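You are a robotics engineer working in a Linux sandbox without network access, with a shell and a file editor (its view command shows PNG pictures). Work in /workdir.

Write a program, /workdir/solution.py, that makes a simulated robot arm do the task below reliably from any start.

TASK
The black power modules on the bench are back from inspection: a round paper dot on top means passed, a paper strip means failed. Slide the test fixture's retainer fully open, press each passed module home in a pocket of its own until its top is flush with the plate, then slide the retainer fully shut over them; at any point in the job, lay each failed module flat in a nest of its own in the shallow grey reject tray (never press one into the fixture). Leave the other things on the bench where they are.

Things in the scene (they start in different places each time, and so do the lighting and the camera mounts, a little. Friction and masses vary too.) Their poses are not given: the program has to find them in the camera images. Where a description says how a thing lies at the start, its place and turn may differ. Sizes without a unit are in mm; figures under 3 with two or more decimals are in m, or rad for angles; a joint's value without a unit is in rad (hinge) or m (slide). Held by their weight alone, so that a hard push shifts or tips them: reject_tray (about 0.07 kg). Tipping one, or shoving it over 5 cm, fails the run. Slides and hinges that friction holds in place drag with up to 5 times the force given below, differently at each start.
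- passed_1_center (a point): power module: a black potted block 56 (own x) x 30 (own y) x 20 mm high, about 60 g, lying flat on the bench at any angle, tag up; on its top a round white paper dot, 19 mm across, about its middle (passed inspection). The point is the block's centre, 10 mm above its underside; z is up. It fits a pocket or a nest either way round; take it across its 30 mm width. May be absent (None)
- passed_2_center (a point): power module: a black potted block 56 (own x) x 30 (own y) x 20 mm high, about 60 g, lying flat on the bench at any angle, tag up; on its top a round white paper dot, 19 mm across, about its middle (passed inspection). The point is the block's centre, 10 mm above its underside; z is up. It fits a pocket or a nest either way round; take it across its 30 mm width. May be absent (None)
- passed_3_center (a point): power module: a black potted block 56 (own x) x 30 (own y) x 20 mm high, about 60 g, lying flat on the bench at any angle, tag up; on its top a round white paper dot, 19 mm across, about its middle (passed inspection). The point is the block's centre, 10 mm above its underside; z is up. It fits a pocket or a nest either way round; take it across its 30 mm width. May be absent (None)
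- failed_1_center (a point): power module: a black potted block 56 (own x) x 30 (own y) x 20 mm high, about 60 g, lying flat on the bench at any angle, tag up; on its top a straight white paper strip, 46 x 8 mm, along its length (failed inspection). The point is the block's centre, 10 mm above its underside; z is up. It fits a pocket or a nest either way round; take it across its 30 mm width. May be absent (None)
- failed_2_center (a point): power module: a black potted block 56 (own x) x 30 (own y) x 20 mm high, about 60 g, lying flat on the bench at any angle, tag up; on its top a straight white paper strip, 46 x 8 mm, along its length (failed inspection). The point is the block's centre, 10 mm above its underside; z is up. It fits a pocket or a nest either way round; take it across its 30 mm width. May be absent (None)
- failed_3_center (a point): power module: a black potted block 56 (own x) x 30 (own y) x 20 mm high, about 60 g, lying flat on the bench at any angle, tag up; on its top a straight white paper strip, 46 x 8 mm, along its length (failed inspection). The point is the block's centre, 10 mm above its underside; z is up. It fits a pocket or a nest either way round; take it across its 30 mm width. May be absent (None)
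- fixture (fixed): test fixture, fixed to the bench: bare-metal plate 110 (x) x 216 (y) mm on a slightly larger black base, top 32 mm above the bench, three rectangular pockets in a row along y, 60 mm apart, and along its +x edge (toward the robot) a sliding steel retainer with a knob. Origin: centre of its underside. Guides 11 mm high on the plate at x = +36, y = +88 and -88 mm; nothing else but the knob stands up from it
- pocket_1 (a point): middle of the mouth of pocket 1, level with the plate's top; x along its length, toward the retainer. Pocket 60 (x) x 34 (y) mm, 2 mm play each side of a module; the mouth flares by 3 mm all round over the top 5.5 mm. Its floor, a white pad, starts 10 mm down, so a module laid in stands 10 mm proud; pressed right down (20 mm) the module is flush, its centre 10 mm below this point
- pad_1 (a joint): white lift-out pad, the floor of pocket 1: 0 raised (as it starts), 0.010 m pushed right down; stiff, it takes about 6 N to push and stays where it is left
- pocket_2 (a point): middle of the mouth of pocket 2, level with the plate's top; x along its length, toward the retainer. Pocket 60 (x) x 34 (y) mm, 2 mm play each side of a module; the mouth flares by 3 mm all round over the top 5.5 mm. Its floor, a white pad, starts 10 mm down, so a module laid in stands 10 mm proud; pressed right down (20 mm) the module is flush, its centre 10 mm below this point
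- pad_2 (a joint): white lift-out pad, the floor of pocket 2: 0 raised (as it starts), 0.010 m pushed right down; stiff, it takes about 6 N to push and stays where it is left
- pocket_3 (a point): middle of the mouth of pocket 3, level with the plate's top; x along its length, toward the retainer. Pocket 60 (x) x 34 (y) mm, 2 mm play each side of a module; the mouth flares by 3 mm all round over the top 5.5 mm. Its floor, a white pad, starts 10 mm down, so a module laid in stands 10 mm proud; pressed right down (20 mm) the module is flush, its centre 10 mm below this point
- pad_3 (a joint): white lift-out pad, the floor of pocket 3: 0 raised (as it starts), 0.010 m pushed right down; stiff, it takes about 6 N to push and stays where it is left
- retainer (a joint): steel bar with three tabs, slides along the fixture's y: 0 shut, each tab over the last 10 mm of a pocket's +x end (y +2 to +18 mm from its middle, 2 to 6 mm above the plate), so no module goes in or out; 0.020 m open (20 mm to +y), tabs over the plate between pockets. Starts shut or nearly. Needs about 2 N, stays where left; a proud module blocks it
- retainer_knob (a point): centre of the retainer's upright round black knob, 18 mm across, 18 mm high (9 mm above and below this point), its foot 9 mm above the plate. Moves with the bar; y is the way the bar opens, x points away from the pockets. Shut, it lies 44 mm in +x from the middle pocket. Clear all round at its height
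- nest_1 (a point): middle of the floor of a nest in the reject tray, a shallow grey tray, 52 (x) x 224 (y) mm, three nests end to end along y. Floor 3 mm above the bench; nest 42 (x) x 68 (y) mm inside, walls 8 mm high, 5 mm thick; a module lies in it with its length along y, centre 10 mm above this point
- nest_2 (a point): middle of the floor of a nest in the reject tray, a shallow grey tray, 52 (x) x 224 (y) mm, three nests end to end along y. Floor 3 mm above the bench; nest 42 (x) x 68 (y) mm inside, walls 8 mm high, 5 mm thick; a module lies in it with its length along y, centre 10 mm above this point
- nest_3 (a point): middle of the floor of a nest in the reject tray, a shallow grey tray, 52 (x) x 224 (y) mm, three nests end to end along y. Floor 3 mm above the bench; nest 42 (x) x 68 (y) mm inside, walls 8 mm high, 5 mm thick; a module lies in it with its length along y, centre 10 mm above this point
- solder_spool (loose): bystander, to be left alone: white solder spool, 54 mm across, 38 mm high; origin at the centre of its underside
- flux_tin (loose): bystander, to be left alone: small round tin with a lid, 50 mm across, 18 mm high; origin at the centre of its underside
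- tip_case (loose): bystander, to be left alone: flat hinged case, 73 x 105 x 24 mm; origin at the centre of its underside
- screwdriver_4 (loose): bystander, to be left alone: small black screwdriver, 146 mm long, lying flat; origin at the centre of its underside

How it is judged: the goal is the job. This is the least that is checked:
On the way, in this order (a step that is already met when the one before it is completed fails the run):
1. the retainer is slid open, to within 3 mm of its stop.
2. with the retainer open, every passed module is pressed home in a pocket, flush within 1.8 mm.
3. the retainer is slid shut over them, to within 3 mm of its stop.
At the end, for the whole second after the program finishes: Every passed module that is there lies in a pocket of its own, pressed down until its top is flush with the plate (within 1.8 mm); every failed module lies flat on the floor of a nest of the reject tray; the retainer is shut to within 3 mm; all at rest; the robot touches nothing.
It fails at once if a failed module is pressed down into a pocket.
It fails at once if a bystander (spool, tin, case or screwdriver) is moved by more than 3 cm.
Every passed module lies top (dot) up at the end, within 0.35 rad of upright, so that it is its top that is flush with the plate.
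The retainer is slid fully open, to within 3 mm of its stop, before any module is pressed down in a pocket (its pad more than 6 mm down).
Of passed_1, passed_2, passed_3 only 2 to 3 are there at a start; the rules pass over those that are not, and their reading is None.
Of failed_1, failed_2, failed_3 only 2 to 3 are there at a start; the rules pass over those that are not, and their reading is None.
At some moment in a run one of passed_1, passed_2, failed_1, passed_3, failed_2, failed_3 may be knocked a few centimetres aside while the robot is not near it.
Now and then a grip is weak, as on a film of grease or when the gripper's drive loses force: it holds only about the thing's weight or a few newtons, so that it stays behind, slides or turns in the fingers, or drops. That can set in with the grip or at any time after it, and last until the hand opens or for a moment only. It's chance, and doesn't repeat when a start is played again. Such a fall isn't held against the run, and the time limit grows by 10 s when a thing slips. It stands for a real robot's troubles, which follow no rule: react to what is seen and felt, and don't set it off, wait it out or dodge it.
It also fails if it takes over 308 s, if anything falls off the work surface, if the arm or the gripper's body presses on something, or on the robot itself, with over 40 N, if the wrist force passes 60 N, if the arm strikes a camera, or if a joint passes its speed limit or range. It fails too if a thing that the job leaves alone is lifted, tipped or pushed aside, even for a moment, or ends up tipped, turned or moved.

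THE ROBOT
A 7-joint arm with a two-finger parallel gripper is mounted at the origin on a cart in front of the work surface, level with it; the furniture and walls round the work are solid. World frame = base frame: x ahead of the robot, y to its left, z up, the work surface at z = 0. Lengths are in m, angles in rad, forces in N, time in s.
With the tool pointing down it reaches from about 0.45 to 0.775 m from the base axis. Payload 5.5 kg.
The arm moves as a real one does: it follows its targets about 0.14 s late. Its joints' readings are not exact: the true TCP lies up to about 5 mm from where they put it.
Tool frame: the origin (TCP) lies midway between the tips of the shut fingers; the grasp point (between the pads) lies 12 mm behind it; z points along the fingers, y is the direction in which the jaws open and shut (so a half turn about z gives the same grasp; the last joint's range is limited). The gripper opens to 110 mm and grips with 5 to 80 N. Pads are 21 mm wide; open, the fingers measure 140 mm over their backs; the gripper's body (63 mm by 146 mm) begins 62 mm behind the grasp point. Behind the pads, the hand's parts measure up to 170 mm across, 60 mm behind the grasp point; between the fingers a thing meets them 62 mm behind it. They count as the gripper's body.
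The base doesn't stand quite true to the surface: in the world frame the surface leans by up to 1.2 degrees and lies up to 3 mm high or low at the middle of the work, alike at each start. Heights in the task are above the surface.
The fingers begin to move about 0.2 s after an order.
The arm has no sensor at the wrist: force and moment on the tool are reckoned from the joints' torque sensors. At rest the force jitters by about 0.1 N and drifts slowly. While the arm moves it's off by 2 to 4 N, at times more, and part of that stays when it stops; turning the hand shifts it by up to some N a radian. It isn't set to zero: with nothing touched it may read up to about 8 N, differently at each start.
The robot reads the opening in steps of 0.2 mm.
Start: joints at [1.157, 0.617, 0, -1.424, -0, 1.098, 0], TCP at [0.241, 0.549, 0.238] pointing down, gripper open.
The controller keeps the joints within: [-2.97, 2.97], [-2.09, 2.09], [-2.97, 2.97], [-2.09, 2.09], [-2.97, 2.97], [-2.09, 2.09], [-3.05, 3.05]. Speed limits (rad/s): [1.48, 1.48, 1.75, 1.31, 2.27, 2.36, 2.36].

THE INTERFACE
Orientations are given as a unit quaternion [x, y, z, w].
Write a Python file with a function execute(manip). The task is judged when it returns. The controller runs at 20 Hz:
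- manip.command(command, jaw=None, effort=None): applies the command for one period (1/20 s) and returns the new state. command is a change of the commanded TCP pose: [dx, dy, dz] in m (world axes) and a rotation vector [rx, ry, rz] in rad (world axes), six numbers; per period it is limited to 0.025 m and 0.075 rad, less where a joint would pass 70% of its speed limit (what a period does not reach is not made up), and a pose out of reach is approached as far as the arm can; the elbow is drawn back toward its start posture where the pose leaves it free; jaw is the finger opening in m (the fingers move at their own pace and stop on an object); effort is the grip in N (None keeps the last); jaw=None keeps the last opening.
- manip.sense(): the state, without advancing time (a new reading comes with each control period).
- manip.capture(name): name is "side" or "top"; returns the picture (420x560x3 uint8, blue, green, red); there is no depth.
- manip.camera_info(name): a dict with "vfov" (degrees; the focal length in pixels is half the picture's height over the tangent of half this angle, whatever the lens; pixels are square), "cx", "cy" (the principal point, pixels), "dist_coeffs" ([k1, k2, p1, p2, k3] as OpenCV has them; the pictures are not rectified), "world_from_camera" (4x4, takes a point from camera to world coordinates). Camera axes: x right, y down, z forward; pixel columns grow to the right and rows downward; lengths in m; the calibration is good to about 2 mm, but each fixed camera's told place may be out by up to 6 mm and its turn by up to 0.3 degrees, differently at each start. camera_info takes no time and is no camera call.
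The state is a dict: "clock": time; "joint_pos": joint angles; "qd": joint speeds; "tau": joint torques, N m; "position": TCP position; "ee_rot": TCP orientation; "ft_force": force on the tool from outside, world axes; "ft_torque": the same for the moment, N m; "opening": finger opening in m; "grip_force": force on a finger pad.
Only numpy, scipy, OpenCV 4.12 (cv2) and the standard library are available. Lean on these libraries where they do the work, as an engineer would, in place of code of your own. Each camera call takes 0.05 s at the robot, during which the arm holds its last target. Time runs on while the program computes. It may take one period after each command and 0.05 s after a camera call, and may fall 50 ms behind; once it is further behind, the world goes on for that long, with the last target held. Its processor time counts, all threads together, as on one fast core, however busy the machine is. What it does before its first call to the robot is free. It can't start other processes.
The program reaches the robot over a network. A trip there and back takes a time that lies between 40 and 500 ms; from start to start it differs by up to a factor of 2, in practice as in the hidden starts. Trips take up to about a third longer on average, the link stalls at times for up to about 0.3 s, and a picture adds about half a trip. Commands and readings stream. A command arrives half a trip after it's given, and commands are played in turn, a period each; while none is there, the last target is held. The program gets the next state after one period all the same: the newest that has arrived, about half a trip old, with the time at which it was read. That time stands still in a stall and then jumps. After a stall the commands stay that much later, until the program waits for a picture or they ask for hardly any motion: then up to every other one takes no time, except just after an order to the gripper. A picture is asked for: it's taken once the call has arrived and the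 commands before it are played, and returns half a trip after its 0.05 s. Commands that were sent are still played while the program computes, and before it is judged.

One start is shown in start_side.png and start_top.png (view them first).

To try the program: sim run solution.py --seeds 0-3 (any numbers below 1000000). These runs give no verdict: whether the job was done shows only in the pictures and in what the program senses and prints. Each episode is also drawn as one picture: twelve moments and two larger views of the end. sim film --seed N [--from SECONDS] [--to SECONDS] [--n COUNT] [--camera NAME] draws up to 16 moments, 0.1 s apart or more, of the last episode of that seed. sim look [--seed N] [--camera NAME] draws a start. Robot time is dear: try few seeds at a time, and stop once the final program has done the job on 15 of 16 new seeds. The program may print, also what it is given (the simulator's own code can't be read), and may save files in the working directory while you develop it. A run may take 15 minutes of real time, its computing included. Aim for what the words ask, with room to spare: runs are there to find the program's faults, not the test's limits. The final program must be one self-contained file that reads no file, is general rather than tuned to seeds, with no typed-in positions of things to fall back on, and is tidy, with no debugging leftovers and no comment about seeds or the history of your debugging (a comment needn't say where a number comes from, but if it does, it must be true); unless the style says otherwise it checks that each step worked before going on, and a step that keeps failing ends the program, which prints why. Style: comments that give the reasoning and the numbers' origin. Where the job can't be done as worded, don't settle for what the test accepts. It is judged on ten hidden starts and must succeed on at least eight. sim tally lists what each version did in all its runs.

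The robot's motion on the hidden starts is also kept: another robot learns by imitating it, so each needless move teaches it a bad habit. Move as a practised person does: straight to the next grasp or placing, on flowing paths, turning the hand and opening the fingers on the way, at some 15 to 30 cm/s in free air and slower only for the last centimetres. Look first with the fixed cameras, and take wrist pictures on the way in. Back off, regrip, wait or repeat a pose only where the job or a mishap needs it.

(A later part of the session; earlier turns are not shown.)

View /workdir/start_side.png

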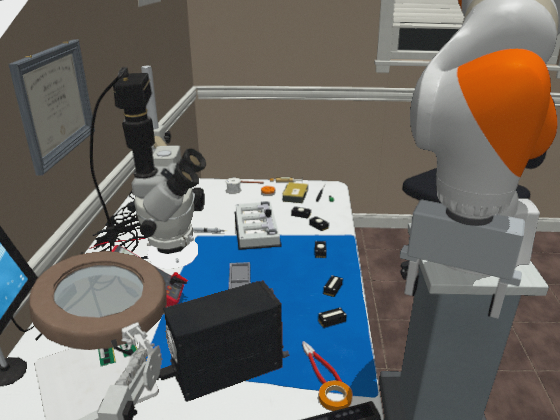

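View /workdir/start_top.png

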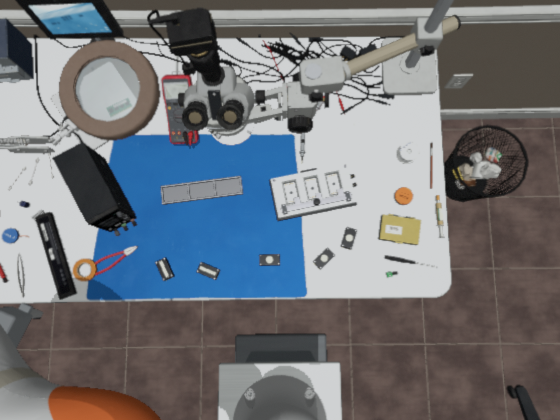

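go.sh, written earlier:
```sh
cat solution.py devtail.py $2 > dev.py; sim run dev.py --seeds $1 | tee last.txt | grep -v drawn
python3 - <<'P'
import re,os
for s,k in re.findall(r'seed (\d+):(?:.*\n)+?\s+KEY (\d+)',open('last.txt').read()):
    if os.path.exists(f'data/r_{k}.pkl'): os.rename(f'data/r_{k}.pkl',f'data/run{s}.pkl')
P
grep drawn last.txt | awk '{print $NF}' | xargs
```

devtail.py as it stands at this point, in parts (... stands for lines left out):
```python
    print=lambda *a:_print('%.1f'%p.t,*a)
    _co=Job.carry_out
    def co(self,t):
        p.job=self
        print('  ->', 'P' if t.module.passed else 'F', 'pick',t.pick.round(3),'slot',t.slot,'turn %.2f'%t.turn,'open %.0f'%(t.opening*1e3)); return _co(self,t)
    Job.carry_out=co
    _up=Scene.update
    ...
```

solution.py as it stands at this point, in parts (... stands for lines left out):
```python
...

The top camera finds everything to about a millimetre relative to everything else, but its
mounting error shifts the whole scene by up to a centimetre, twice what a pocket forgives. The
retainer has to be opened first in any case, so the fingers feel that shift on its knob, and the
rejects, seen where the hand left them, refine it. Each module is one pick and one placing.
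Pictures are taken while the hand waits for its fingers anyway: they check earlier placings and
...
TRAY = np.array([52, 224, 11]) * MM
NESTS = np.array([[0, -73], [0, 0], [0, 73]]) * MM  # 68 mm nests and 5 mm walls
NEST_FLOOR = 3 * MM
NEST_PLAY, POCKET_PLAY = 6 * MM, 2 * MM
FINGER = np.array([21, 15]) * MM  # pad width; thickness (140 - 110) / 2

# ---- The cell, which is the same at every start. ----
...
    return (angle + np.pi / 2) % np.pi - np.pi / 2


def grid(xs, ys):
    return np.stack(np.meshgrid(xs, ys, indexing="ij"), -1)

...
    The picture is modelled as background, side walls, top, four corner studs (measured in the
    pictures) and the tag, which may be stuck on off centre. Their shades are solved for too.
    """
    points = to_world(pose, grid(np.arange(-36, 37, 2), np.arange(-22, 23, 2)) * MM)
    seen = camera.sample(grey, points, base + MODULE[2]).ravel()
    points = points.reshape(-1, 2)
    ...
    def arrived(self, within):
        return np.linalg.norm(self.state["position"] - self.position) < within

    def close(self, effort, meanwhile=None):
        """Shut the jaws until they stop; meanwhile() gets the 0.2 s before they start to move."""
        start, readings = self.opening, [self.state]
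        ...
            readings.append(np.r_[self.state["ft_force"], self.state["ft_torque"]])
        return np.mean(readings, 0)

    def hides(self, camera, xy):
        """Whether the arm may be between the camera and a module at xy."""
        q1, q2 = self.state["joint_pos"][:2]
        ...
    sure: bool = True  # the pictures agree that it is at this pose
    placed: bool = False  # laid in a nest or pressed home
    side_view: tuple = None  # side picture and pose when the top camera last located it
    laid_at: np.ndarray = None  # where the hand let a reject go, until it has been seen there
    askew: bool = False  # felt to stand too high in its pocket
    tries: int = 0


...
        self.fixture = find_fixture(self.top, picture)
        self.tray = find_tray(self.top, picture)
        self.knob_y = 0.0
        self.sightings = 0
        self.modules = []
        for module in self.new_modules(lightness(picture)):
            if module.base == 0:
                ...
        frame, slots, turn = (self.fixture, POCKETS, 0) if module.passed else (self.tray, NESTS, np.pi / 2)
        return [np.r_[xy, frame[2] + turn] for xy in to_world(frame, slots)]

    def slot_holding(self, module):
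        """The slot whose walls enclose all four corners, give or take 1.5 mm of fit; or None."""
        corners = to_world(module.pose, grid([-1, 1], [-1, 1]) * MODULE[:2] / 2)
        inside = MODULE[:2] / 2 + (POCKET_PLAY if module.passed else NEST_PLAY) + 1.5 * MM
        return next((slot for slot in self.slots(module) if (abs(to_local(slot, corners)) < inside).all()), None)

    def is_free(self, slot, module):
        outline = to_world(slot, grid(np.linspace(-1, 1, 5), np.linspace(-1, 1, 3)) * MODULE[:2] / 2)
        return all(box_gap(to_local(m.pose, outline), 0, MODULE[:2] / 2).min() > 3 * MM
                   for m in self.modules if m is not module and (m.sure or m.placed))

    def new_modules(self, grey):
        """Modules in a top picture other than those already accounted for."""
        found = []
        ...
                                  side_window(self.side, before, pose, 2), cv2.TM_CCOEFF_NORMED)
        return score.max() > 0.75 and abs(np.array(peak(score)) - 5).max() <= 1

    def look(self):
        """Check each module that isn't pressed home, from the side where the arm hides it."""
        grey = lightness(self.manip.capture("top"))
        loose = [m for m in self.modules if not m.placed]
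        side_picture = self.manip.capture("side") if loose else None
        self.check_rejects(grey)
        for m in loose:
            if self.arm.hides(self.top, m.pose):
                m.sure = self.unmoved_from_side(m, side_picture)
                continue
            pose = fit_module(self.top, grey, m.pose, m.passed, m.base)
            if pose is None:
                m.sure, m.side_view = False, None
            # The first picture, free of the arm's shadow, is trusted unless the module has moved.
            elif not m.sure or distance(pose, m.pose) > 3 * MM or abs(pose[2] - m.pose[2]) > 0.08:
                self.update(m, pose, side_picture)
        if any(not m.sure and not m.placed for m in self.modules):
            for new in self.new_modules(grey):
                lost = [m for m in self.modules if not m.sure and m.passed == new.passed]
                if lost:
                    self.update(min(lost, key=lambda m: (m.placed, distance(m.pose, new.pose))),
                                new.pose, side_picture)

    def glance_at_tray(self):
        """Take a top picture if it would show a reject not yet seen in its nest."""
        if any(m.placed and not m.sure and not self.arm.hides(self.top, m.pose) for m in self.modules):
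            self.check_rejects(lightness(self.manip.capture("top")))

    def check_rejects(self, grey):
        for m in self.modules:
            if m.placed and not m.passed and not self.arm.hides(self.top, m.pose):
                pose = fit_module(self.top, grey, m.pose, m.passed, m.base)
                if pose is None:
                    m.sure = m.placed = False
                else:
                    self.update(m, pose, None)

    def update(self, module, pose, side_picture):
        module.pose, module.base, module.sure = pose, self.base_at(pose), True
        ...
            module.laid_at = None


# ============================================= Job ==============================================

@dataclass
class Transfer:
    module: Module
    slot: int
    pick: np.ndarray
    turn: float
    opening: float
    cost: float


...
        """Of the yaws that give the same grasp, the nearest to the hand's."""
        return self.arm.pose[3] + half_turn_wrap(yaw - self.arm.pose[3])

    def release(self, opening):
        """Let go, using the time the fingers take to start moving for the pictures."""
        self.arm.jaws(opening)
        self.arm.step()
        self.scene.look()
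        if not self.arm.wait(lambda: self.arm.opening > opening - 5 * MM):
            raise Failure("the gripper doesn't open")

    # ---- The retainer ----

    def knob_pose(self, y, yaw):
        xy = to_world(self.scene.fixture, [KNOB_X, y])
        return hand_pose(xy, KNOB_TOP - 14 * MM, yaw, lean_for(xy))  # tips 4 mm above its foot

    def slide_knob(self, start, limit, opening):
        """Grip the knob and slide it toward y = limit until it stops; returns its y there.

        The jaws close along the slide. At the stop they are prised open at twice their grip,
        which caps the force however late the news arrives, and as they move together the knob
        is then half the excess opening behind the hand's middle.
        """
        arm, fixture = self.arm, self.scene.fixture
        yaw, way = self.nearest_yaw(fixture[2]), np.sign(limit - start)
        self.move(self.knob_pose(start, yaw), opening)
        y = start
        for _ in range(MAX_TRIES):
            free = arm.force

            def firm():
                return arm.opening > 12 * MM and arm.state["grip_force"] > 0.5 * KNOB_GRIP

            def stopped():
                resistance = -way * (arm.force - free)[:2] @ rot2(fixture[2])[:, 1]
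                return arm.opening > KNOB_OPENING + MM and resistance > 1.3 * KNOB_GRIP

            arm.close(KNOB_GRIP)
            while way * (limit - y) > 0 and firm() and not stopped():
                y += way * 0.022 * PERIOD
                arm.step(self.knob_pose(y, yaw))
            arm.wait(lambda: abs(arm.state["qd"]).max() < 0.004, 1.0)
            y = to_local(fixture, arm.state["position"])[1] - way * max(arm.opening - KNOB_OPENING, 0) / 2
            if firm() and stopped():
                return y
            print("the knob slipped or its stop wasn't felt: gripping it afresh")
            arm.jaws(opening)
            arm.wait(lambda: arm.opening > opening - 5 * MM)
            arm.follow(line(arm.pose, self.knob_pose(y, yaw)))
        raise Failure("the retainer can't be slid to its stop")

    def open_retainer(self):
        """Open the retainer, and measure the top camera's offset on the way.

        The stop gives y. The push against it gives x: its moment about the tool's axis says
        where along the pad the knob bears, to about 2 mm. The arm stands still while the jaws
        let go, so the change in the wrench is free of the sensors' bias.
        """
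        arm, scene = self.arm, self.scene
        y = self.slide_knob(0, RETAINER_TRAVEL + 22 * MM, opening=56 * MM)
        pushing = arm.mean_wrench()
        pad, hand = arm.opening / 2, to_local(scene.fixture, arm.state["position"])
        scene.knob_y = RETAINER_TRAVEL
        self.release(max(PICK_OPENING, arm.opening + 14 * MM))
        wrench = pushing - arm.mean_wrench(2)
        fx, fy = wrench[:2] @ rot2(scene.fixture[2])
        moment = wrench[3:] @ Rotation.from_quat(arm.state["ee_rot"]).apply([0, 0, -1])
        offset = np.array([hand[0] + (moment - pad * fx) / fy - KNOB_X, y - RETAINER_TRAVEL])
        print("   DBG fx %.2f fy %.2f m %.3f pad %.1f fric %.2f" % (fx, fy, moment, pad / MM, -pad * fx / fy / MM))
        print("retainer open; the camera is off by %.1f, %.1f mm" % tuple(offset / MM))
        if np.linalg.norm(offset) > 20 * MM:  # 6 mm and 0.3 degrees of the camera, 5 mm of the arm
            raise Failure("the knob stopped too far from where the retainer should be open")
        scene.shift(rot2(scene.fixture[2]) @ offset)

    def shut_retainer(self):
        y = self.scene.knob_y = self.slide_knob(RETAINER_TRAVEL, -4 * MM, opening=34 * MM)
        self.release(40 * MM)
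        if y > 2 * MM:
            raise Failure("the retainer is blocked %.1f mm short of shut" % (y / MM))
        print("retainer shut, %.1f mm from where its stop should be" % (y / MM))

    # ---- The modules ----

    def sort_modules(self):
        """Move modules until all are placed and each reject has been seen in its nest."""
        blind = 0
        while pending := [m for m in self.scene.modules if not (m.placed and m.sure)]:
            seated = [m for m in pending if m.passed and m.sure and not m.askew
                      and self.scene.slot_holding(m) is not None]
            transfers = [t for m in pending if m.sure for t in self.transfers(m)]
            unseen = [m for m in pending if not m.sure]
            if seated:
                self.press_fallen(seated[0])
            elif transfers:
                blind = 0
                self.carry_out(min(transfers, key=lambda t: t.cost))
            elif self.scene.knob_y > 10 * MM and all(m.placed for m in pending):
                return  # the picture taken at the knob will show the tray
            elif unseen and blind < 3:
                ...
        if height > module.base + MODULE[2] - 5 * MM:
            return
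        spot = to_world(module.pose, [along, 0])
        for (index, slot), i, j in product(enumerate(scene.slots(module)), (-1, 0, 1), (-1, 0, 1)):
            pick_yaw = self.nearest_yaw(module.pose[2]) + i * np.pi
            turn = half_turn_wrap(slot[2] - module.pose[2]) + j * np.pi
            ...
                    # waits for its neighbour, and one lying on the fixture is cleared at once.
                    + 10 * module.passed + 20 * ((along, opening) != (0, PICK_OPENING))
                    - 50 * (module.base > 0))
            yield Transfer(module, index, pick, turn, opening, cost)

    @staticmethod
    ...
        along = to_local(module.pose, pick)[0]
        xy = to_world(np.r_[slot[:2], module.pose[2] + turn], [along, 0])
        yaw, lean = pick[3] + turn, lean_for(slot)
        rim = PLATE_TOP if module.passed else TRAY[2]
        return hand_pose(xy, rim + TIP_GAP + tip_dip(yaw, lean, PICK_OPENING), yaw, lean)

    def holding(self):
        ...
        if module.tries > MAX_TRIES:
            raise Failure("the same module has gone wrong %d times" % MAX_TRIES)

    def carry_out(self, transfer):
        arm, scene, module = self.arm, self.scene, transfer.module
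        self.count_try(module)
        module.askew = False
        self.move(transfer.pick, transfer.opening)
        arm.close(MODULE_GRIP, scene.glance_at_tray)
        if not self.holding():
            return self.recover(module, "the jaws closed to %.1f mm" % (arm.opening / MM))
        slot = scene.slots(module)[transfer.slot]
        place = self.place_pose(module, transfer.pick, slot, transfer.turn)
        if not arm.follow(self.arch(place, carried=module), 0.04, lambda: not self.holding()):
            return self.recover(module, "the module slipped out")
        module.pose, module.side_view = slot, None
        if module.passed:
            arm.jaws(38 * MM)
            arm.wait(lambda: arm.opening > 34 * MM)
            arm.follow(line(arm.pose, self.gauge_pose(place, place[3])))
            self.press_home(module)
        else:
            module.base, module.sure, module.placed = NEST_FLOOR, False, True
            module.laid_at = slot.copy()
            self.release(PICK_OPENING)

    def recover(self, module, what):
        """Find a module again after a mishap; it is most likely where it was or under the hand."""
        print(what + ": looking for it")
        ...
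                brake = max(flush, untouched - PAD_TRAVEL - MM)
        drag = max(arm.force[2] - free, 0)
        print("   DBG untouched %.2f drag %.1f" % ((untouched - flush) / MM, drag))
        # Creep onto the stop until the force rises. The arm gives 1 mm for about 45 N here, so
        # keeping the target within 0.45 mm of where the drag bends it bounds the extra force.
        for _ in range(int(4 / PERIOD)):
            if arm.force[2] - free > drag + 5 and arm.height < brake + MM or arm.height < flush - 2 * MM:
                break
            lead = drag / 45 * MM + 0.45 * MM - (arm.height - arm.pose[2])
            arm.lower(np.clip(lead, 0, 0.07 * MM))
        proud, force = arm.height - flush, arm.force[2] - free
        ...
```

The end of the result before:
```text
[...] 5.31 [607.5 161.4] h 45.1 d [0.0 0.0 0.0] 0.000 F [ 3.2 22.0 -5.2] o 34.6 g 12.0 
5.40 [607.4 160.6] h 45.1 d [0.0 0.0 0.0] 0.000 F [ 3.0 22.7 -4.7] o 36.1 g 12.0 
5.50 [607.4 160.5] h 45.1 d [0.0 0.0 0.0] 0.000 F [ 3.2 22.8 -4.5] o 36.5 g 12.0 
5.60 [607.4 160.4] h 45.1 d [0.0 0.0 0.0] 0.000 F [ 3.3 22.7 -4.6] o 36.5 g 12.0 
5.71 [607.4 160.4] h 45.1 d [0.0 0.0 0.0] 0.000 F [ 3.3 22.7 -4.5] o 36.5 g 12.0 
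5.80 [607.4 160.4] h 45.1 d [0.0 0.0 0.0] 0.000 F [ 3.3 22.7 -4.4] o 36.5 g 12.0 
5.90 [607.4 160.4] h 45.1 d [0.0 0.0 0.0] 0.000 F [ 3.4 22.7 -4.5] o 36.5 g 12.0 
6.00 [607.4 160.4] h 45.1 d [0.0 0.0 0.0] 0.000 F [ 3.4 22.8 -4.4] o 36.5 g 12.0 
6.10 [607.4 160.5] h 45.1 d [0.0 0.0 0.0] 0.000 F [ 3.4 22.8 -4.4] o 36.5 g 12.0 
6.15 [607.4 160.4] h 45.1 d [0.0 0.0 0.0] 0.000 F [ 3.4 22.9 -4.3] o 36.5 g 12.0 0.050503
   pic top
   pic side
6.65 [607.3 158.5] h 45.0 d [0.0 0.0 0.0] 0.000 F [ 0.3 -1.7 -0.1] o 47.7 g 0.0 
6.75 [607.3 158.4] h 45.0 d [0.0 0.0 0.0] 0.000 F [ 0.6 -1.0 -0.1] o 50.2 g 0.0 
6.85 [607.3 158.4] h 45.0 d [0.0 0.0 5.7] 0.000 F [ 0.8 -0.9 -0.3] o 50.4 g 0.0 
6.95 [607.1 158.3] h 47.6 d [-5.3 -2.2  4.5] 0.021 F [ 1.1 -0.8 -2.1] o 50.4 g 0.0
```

```bash
cd /workdir; cat > ed.py <<'E'
s=open('solution.py').read()
def between(a,b,new):
    global s
    i=s.index(a); j=s.index(b,i); s=s[:i]+new+s[j:]
def rep(a,b):
    global s
    assert s.count(a)==1,(a,s.count(a)); s=s.replace(a,b)
def save(): open('solution.py','w').write(s)
E
python3 - <<'E'
from ed import *
between("retainer has to be opened first","\nLengths are",'''retainer has to be opened first in any case, so the fingers feel that shift on its knob. After
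that each module is one pick and one placing. Pictures are taken while the hand lets go: they
check earlier placings and show a module that has been knocked aside.
''')
between("    def close(self, effort, meanwhile","    def hides(",'''    def work_jaws(self, opening, effort=None):
        """Order the jaws and hold still until they move; returns the force read just before."""
        start, force = self.opening, self.force

        def moving():
            nonlocal force
            if abs(self.opening - start) < 0.5 * MM:
                force = self.force
            return abs(self.opening - start) > 2 * MM

        self.jaws(opening, effort)
        if not self.wait(moving):
            raise Failure("the fingers don't move")
        return force

    def close(self, effort):
        """Shut the jaws until they stop; returns the force read before they touched anything."""
        force, last = self.work_jaws(0.0, effort), self.state

        def stopped():
            nonlocal last
            before, last = last, self.state
            fresh = last["clock"] > before["clock"]  # a stalled link repeats its reading
            return fresh and abs(last["opening"] - before["opening"]) < 0.5 * MM or self.opening < 3 * MM

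        self.wait(stopped)
        return force

''')
rep('''    laid_at: np.ndarray = None  # where the hand let a reject go, until it has been seen there
    askew: bool = False  # felt to stand too high in its pocket
''','''    askew: bool = False  # felt to rest on the rim of its slot, which pictures can hardly show
''')
rep("        self.sightings = 0\n","")
between("    def slot_holding(","    def is_free(",'''    def slot_holding(self, module):
        """The slot that the module lies in, or None.

        A pocket's 2 mm of play gets 1.5 mm more for the fit. A nest's 6 mm gets 1 mm less: a
        module with one end up on a wall tips its top back over the nest and looks nearly inside.
        """
        corners = to_world(module.pose, grid([-1, 1], [-1, 1]) * MODULE[:2] / 2)
        inside = MODULE[:2] / 2 + (3.5 * MM if module.passed else 5 * MM)
        slots = [] if module.askew else self.slots(module)
        return next((slot for slot in slots if (abs(to_local(slot, corners)) < inside).all()), None)

''')
rep("NEST_PLAY, POCKET_PLAY = 6 * MM, 2 * MM\n","")
between("    def look(self):","# ============================================= Job",'''    def look(self):
        """Check each module that isn't pressed home, from the side where the arm hides it."""
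        picture = self.manip.capture("top")
        side_picture = None if all(m.placed for m in self.modules) else self.manip.capture("side")
        grey = lightness(picture)
        # A knock on a reject in its nest moves the light tray as well.
        if not any(self.arm.hides(self.top, xy) for xy in to_world(self.tray, 1.2 * NESTS)):
            tray = fit_tray(self.top, picture.astype(np.float32), self.tray)
            if has_moved(self.tray, tray, 1.5 * MM, 0.015):
                self.tray = find_tray(self.top, picture)
        for m in self.modules:
            if m.passed and m.placed:
                continue
            if self.arm.hides(self.top, m.pose):
                if not m.placed:
                    m.sure = self.unmoved_from_side(m, side_picture)
                continue
            pose = fit_module(self.top, grey, m.pose, m.passed, m.base)
            if pose is None:
                m.sure, m.placed, m.side_view = False, False, None
            # The first picture, free of the arm's shadow, is trusted unless the module has moved.
            elif not m.sure or has_moved(m.pose, pose, 2.5 * MM, 0.08):
                self.update(m, pose, side_picture)
        if any(not m.sure and not m.placed for m in self.modules):
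            for new in self.new_modules(grey):
                lost = [m for m in self.modules if not m.sure and m.passed == new.passed]
                if lost:
                    self.update(min(lost, key=lambda m: (m.placed, distance(m.pose, new.pose))),
                                new.pose, side_picture)

    def update(self, module, pose, side_picture):
        module.pose, module.base, module.sure = pose, self.base_at(pose), True
        module.placed = not module.passed and self.slot_holding(module) is not None
        module.side_view = None if side_picture is None else (side_picture, pose.copy())


''')
rep('''def grid(xs''','''def has_moved(before, after, shift, turn):
    return distance(before, after) > shift or abs(half_turn_wrap(after[2] - before[2])) > turn


def grid(xs''')
rep("np.arange(-36, 37, 2), np.arange(-22, 23, 2)","np.arange(-33, 34, 2), np.arange(-21, 22, 2)")
between("    def release(self","    # ---- The modules",'''    def release(self, opening):
        """Let go, using the 0.2 s before the fingers start to move for the pictures."""
        self.arm.jaws(opening)
        self.arm.step()
        self.scene.look()
        if not self.arm.wait(lambda: self.arm.opening > opening - 6 * MM):
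            raise Failure("the gripper doesn't open")

    # ---- The retainer ----

    def knob_pose(self, y, yaw):
        xy = to_world(self.scene.fixture, [KNOB_X, y])
        return hand_pose(xy, KNOB_TOP - 14 * MM, yaw, lean_for(xy))  # tips 4 mm above its foot

    def feel_knob(self, axis, free_force):
        """The knob's coordinate along the jaws, in the fixture's frame, and its push on the hand.

        The jaws move together, so a knob that can't give way stops them as soon as one pad
        touches. It is then off centre by half the excess opening, to the side that it pushes to.
        """
        arm, fixture = self.arm, self.scene.fixture
        push = (arm.force - free_force)[:2] @ rot2(fixture[2])[:, axis]
        off_centre = max(arm.opening - KNOB_OPENING, 0) / 2
        return to_local(fixture, arm.state["position"])[axis] + np.sign(push) * off_centre, push

    def gripping_knob(self):
        return self.arm.opening > 12 * MM and self.arm.state["grip_force"] > 0.5 * KNOB_GRIP

    def shift_scene(self, axis, offset):
        if abs(offset) > 18 * MM:  # 6 mm and 0.3 degrees of the camera, 5 mm of the arm
            raise Failure("the knob was felt %.0f mm from where it was seen" % (offset / MM))
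        self.scene.shift(rot2(self.scene.fixture[2])[:, axis] * offset)

    def slide_knob(self, limit):
        """Grip the knob, jaws along the slide, and take it toward y = limit; returns where it stops.

        At the stop the jaws are prised open at twice their grip, which caps the force however
        late the news of it arrives.
        """
        arm, fixture = self.arm, self.scene.fixture
        y = to_local(fixture, arm.pose)[1]
        way = np.sign(limit - y)

        def stopped():
            return arm.opening > KNOB_OPENING + MM and way * self.feel_knob(1, free)[1] < -1.3 * KNOB_GRIP

        for _ in range(MAX_TRIES):
            free = arm.close(KNOB_GRIP)
            while way * (limit - y) > 0 and self.gripping_knob() and not stopped():
                y += way * 0.02 * PERIOD
                arm.step(self.knob_pose(y, arm.pose[3]))
            if arm.wait(lambda: stopped() and self.gripping_knob(), 0.7):
                return self.feel_knob(1, free)[0]
            print("the retainer's stop wasn't felt: gripping the knob afresh")
            y = self.feel_knob(1, free)[0]
            arm.work_jaws(arm.opening + 20 * MM)
            arm.follow(line(arm.pose, self.knob_pose(y, arm.pose[3])))
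        raise Failure("the retainer can't be slid to its stop")

    def open_retainer(self):
        """Open the retainer, and measure the top camera's offset on its knob.

        Flat pads only feel along the jaws, so it takes two grips: a pinch across the slide gives
        x, and the stop at the end of the slide gives y. The jaws are open for the quarter turn
        in between, because an off-centre knob would jam on the edge of a pad.
        """
        arm, scene = self.arm, self.scene
        wide = 54 * MM  # passes the knob with the camera 18 mm off
        self.move(self.knob_pose(0, self.nearest_yaw(scene.fixture[2] + np.pi / 2)), wide)
        for _ in range(MAX_TRIES):
            x = self.feel_knob(0, arm.close(KNOB_GRIP))[0]
            felt = self.gripping_knob()
            arm.work_jaws(wide)
            if felt:
                break
            arm.wait(lambda: arm.opening > wide - 5 * MM)
        else:
            raise Failure("the fingers get no grip on the retainer's knob")
        self.shift_scene(0, x - KNOB_X)
        arm.follow(line(arm.pose, self.knob_pose(0, scene.fixture[2])))
        y = self.slide_knob(RETAINER_TRAVEL + 22 * MM)
        self.shift_scene(1, y - RETAINER_TRAVEL)
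        scene.knob_y = RETAINER_TRAVEL
        print("retainer open; the camera was off by %.1f, %.1f mm" % ((x - KNOB_X) / MM, (y - RETAINER_TRAVEL) / MM))
        self.release(max(PICK_OPENING, arm.opening + 20 * MM))

    def shut_retainer(self):
        self.move(self.knob_pose(RETAINER_TRAVEL, self.nearest_yaw(self.scene.fixture[2])), 34 * MM)
        y = self.scene.knob_y = self.slide_knob(-4 * MM)
        self.release(40 * MM)
        if y > 2 * MM:
            raise Failure("the retainer is blocked %.1f mm short of shut" % (y / MM))
        print("retainer shut, %.1f mm from where its stop should be" % (y / MM))

''')
rep('''m.sure and not m.askew
                      and self''','''m.sure and self''')
rep("    slot: int\n    pick: np.ndarray\n    turn: float\n","    slot: np.ndarray\n    pick: np.ndarray\n    place: np.ndarray\n")
rep("for (index, slot), i, j in product(enumerate(scene.slots(module)),","for slot, i, j in product(scene.slots(module),")
rep("Transfer(module, index, pick, turn, opening, cost)","Transfer(module, slot, pick, place, opening, cost)")
rep("        rim = PLATE_TOP if module.passed else TRAY[2]\n","        # In a nest 1 mm higher, so that the module never touches the floor while it is held.\n        rim = PLATE_TOP if module.passed else TRAY[2] + MM\n")
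between("    def carry_out(","    def recover(",'''    def carry_out(self, transfer):
        arm, module, place = self.arm, transfer.module, transfer.place
        self.count_try(module)
        module.askew = False
        self.move(transfer.pick, transfer.opening)
        arm.close(MODULE_GRIP)
        if not self.holding():
            return self.recover(module, "the jaws closed to %.1f mm" % (arm.opening / MM))
        if not arm.follow(self.arch(place, carried=module), 0.04, lambda: not self.holding()):
            return self.recover(module, "the module slipped out")
        module.pose, module.side_view = transfer.slot, None
        held = arm.work_jaws(40 * MM if module.passed else PICK_OPENING)
        if module.passed:
            arm.follow(line(arm.pose, self.gauge_pose(transfer.slot, place[3])))
            return self.press_home(module)
        # Letting go of a module that hangs free takes 0.6 N off the hand; one that bears on a
        # wall was pushing the hand up by several newtons.
        arm.step()
        print("   DBG support %.1f" % (held[2] - arm.force[2]))
        module.askew = bool(held[2] - arm.force[2] > 2.5)
        module.base, module.sure, module.placed = NEST_FLOOR, False, True
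        self.scene.look()

''')
rep('''The arm gives 1 mm for about 45 N here, so
        # keeping the target within 0.45 mm of where the drag bends it bounds the extra force.
''','''Keeping the target within 0.5 mm of where
        # the drag alone bends the arm bounds the extra force, even if the link stalls.
        stiffness = 15e3 / (arm.pose[:2] @ arm.pose[:2])  # N/m; fits touches at 0.45 to 0.7 m reach
''')
rep("lead = drag / 45 * MM + 0.45 * MM -","lead = drag / stiffness + 0.5 * MM -")
save()
s=open('devtail.py').read()
import re
s=re.sub(r"        if mod.laid_at.*\n        elif not\(mod.placed and mod.sure and np.hypot\(\*d\)<2\)","        if mod.placed and not mod.sure and hasattr(mod,'tr'): p.put('sight',mod.tr,pose,self.fixture.copy())\n        if True",s)
s=s.replace("'slot',t.slot,'turn %.2f'%t.turn","'place',t.place.round(3)").replace("        p.job=self\n","        p.job=self; t.module.tr=(t.module.pose.copy(),t.pick,t.place,t.slot)\n")
s=s.replace("        _lk(self)\n","        t0=self.tray.copy(); _lk(self)\n        if (t0!=self.tray).any(): print('     TRAY moved',((self.tray-t0)*1e3).round(1))\n")
open('devtail.py','w').write(s)
E
bash go.sh 4,5,7,8,9,10,11
```

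```text
seed 4: stopped at 28.75 s: the arm or the gripper's body pressed on something with over 40 N (gripper body/arm wrist3 on bench_psu_c21) (28.75 s, 0.12 s of it while the program computed)
  peaks (forces smoothed over 0.04 s; joint_speed as a share of its limit): {'wrist_N': 56.96, 'joint_speed': 0.57}
  printed:
    KEY 335727
    0.0 found 2 passed and 3 failed modules
    6.9 retainer open; the camera was off by -6.4, -0.0 mm
    7.4   -> F pick [ 0.427 -0.027  0.008  3.617  0.     0.   ] place [ 0.602 -0.017  0.014  4.507  0.    -0.   ] open 46
    11.0    DBG support -0.8
    11.0   -> F pick [0.456 0.051 0.008 5.738 0.    0.   ] place [ 0.587 -0.089  0.014  4.507  0.    -0.   ] open 46
    15.2    DBG support -0.5
    15.2   -> F pick [0.413 0.216 0.008 4.446 0.    0.   ] place [ 0.572 -0.16   0.014  4.507  0.    -0.   ] open 46
    20.5    DBG support -1.1
    20.5      upd F placed [2.6 2.6] -1.6 deg
    20.5   -> P pick [ 0.454 -0.102  0.008  3.206  0.     0.   ] place [0.595 0.119 0.034 2.967 0.    0.   ] open 46
    26.3    DBG untouched 10.04 drag 12.2
    27.2 pressed home: -0.3 mm from flush at 17 N
    27.2      upd F placed [-1.6  2.8] 0.3 deg
    27.2      upd F placed [3.3 3.2] 0.2 deg
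    27.2   -> P pick [ 0.486  0.326  0.008  2.895 -0.005  0.   ] place [ 0.616  0.237  0.034  2.967 -0.005  0.   ] open 46
seed 5: ran (34.28 s, 0.13 s of it while the program computed)
  peaks (forces smoothed over 0.04 s; joint_speed as a share of its limit): {'wrist_N': 29.66, 'joint_speed': 0.57}
  printed:
    KEY 309631
    0.0 found 2 passed and 2 failed modules
    7.9 retainer open; the camera was off by -2.8, 1.4 mm
    8.3   -> F pick [0.493 0.009 0.008 3.36  0.    0.   ] place [0.601 0.211 0.014 4.434 0.    0.   ] open 46
    12.0    DBG support -0.1
    12.0   -> F pick [0.412 0.197 0.008 4.467 0.    0.   ] place [0.581 0.141 0.014 4.434 0.    0.   ] open 46
    15.9    DBG support -0.9
    15.9   -> P pick [ 0.446 -0.161  0.008  2.735  0.     0.   ] place [ 0.578 -0.148  0.034  3.055  0.    -0.   ] open 46
    21.8    DBG untouched 10.04 drag 12.1
    22.6 pressed home: -0.2 mm from flush at 19 N
    22.6      upd F placed [-0.3 -0.1] 0.2 deg
    22.6      upd F placed [ 2.  -0.2] 0.9 deg
    22.6   -> P pick [0.463 0.095 0.008 2.963 0.    0.   ] place [ 0.583 -0.088  0.034  3.055  0.    -0.   ] open 46
    28.3    DBG untouched 10.03 drag 11.5
    29.1 pressed home: -0.2 mm from flush at 17 N
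    32.2 retainer shut, -0.5 mm from where its stop should be
    32.9 job done
seed 7: ran (44.56 s, 0.46 s of it while the program computed)
  peaks (forces smoothed over 0.04 s; joint_speed as a share of its limit): {'wrist_N': 27.07, 'joint_speed': 0.57}
  printed:
    KEY 334855
    0.0 found 2 passed and 3 failed modules
    8.0 retainer open; the camera was off by 1.0, 1.4 mm
    8.5   -> F pick [ 0.424 -0.014  0.008  2.147  0.008 -0.   ] place [0.588 0.103 0.014 1.767 0.    0.   ] open 46
    10.7 the module slipped out: looking for it
    10.7      unsure [array([ 0.424, -0.014])]
    10.7      ASIDE (array([ 0.42397121, -0.01417163]),)
    12.6      upd F loose [-0.5  1.8] 0.1 deg
    12.6   -> F pick [ 0.423 -0.016  0.008  2.149  0.011 -0.   ] place [0.588 0.103 0.014 1.767 0.    0.   ] open 46
    16.9    DBG support -0.7
    16.9   -> F pick [0.384 0.207 0.008 3.688 0.    0.   ] place [0.559 0.246 0.014 4.909 0.    0.   ] open 46
    19.9 the module slipped out: looking for it
    19.9      upd F placed [0.6 0.7] 0.8 deg
    19.9   -> F pick [0.384 0.207 0.008 3.688 0.    0.   ] place [0.559 0.246 0.014 4.909 0.    0.   ] open 46
    23.3    DBG support -0.4
    23.3   -> F pick [ 0.406 -0.116  0.008  4.841  0.015 -0.004] place [0.573 0.174 0.014 4.909 0.    0.   ] open 46
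    28.5    DBG support -0.4
    28.5      unsure [array([0.444, 0.093])]
    28.5   -> P pick [0.384 0.326 0.008 4.735 0.    0.   ] place [ 0.548 -0.039  0.034  3.042  0.    -0.   ] open 46
    35.2    DBG untouched 10.17 drag 11.1
    36.2 pressed home: -0.4 mm from flush at 18 N
    36.2      upd F placed [3.  1.9] -3.2 deg
    36.2      upd F placed [-2.4 -0.8] -3.2 deg
    36.2   -> P pick [0.444 0.093 0.008 2.23  0.    0.   ] place [ 0.542 -0.098  0.034  3.042  0.    -0.   ] open 46
    42.3    DBG untouched 10.17 drag 10.2
    43.1 pressed home: -0.2 mm from flush at 17 N
    43.1 stopped: the reject tray can't be found in the top picture
seed 8: stopped at 29.27 s: the arm or the gripper's body pressed on something with over 40 N (gripper body/arm wrist3 on bench_psu_c21) (29.27 s, 0.57 s of it while the program computed)
  peaks (forces smoothed over 0.04 s; joint_speed as a share of its limit): {'wrist_N': 43.44, 'joint_speed': 0.61}
  printed:
    KEY 308644
    0.0 found 3 passed and 2 failed modules
    7.6 retainer open; the camera was off by -1.7, -1.0 mm
    8.2   -> F pick [ 0.445 -0.156  0.008  1.724  0.     0.   ] place [ 0.594 -0.143  0.014  1.487  0.    -0.   ] open 46
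    12.4    DBG support -0.8
    12.4   -> F pick [ 0.468 -0.252  0.008  1.212  0.     0.   ] place [ 0.588 -0.216  0.014  1.487  0.    -0.   ] open 46
    16.1    DBG support -0.5
    16.1      upd P loose [ 0.1 -0.6] -0.3 deg
    16.1   -> P pick [ 0.471 -0.024  0.008  1.739  0.     0.   ] place [0.611 0.267 0.034 3.254 0.    0.   ] open 46
    18.4 the jaws closed to 1.3 mm: looking for it
    18.4      upd F placed [-0.5  0.8] 1.3 deg
    18.4      unsure [array([ 0.471, -0.024])]
    18.4      ASIDE (array([ 0.47079624, -0.02415657]),)
    20.3      upd F placed [-0.5  0.7] -1.0 deg
    20.3      upd P loose [ 71.8 -19.3] 0.1 deg
    20.3   -> P pick [0.482 0.225 0.008 2.379 0.    0.   ] place [0.611 0.267 0.034 3.254 0.    0.   ] open 46
    22.7 the module slipped out: looking for it
    22.7   -> P pick [0.482 0.225 0.008 2.379 0.    0.   ] place [0.611 0.267 0.034 3.254 0.    0.   ] open 46
    27.2    DBG untouched 10.87 drag 12.1
    28.1 pressed home: 0.1 mm from flush at 18 N
    28.1   -> P pick [ 0.467  0.333  0.008  2.521 -0.006  0.006] place [ 0.617  0.207  0.034  3.254 -0.008  0.   ] open 46
seed 9: ran (41.92 s, 0.26 s of it while the program computed)
  peaks (forces smoothed over 0.04 s; joint_speed as a share of its limit): {'wrist_N': 28.69, 'joint_speed': 0.56}
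  printed:
    KEY 307280
    0.0 found 2 passed and 3 failed modules
    8.2 retainer open; the camera was off by 5.5, 3.2 mm
    8.6   -> F pick [ 0.442 -0.186  0.008  2.575  0.     0.   ] place [0.577 0.054 0.014 1.821 0.    0.   ] open 46
    12.3    DBG support -1.3
    12.3   -> F pick [0.468 0.123 0.008 1.139 0.    0.   ] place [0.559 0.124 0.014 1.821 0.    0.   ] open 46
    15.8    DBG support -0.5
    15.8   -> F pick [0.451 0.01  0.008 3.188 0.    0.   ] place [0.541 0.195 0.014 1.821 0.    0.   ] open 46
    20.5    DBG support -1.0
    20.5      upd F placed [-2.1 -0.4] 0.5 deg
    20.5   -> P pick [ 0.459 -0.124  0.008  2.724  0.     0.   ] place [ 0.615 -0.1    0.034  3.25   0.    -0.   ] open 46
    27.0    DBG untouched 10.51 drag 13.4
    27.9 pressed home: -0.1 mm from flush at 20 N
    27.9      upd F placed [-2.2 -0.7] 0.3 deg
    27.9      upd F placed [ 1.7 -0.1] 0.5 deg
    27.9   -> P pick [0.462 0.28  0.008 1.609 0.    0.   ] place [ 0.622 -0.159  0.034  3.25   0.    -0.   ] open 46
    35.8    DBG untouched 10.39 drag 13.1
    36.6 pressed home: -0.0 mm from flush at 21 N
    39.8 retainer shut, -0.5 mm from where its stop should be
    40.5 job done
seed 10: stopped at 32.40 s: the force at the wrist passed 60 N (32.4 s, 0.23 s of it while the program computed)
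  peaks (forces smoothed over 0.04 s; joint_speed as a share of its limit): {'wrist_N': 60.78, 'joint_speed': 0.57}
  printed:
    KEY 322176
    0.0 found 2 passed and 2 failed modules
    7.5 retainer open; the camera was off by -1.3, 2.6 mm
    8.0   -> F pick [ 0.477 -0.124  0.008  2.421  0.     0.   ] place [ 0.589 -0.171  0.014  1.768  0.    -0.   ] open 46
    11.7    DBG support -1.0
    11.7   -> F pick [0.395 0.268 0.008 2.445 0.    0.   ] place [ 0.561 -0.028  0.014  1.768  0.    -0.   ] open 46
    17.3    DBG support -0.6
    17.3   -> P pick [0.426 0.112 0.008 1.923 0.    0.   ] place [0.596 0.119 0.034 3.    0.    0.   ] open 46
    22.9    DBG untouched 10.05 drag 12.0
    23.7 pressed home: -0.1 mm from flush at 19 N
    23.7      upd F placed [0.1 0.3] -0.3 deg
    23.7   -> P pick [ 0.462 -0.002  0.008  3.108  0.     0.   ] place [0.604 0.178 0.034 3.    0.    0.   ] open 46
    29.4    DBG untouched 10.54 drag 12.2
    30.4 pressed home: -0.1 mm from flush at 19 N
    30.4      upd F loose [ -2.2 -15.3] -2.6 deg
    30.4      TRAY moved [-229.7  -17.4 -192.7]
    30.4   -> F pick [ 0.576 -0.027  0.008  1.723  0.     0.   ] place [ 0.346 -0.19   0.018  1.576  0.099 -0.054] open 46
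seed 11: ran (44.04 s, 0.12 s of it while the program computed)
  peaks (forces smoothed over 0.04 s; joint_speed as a share of its limit): {'wrist_N': 28.25, 'joint_speed': 0.55}
  printed:
    KEY 311045
    0.0 found 3 passed and 2 failed modules
    6.8 retainer open; the camera was off by -9.1, -2.5 mm
    7.4   -> F pick [ 0.466 -0.159  0.008  4.222  0.     0.   ] place [ 0.587 -0.147  0.014  4.492  0.    -0.   ] open 46
    11.3    DBG support -0.9
    11.3   -> F pick [0.466 0.08  0.008 4.731 0.    0.   ] place [ 0.603 -0.076  0.014  4.492  0.    -0.   ] open 46
    15.5    DBG support -1.0
    15.5   -> P pick [0.474 0.247 0.008 3.72  0.    0.   ] place [0.595 0.131 0.034 2.953 0.    0.   ] open 46
    21.7    DBG untouched 9.93 drag 12.2
    23.0 pressed home: -0.3 mm from flush at 19 N
    23.0      upd F placed [1.4 0.7] -0.4 deg
    23.0      upd F placed [0.7 0.8] 0.7 deg
    23.0   -> P pick [ 0.483 -0.002  0.008  2.692  0.     0.   ] place [0.607 0.19  0.034 2.953 0.    0.   ] open 46
    28.6    DBG untouched 10.05 drag 8.9
    29.3 pressed home: -0.1 mm from flush at 15 N
    29.3   -> P pick [ 0.418 -0.233  0.008  3.751 -0.007 -0.007] place [ 0.618  0.249  0.034  2.953 -0.01   0.   ] open 46
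    37.1    DBG untouched 10.75 drag 11.3
    38.0 pressed home: -0.1 mm from flush at 17 N
    42.0 retainer shut, -0.6 mm from where its stop should be
    42.7 job done
7 run
/workdir/pics/film_36_4.png /workdir/pics/film_36_5.png /workdir/pics/film_36_7.png /workdir/pics/film_36_8.png /workdir/pics/film_36_9.png /workdir/pics/film_36_10.png /workdir/pics/film_36_11.png
```

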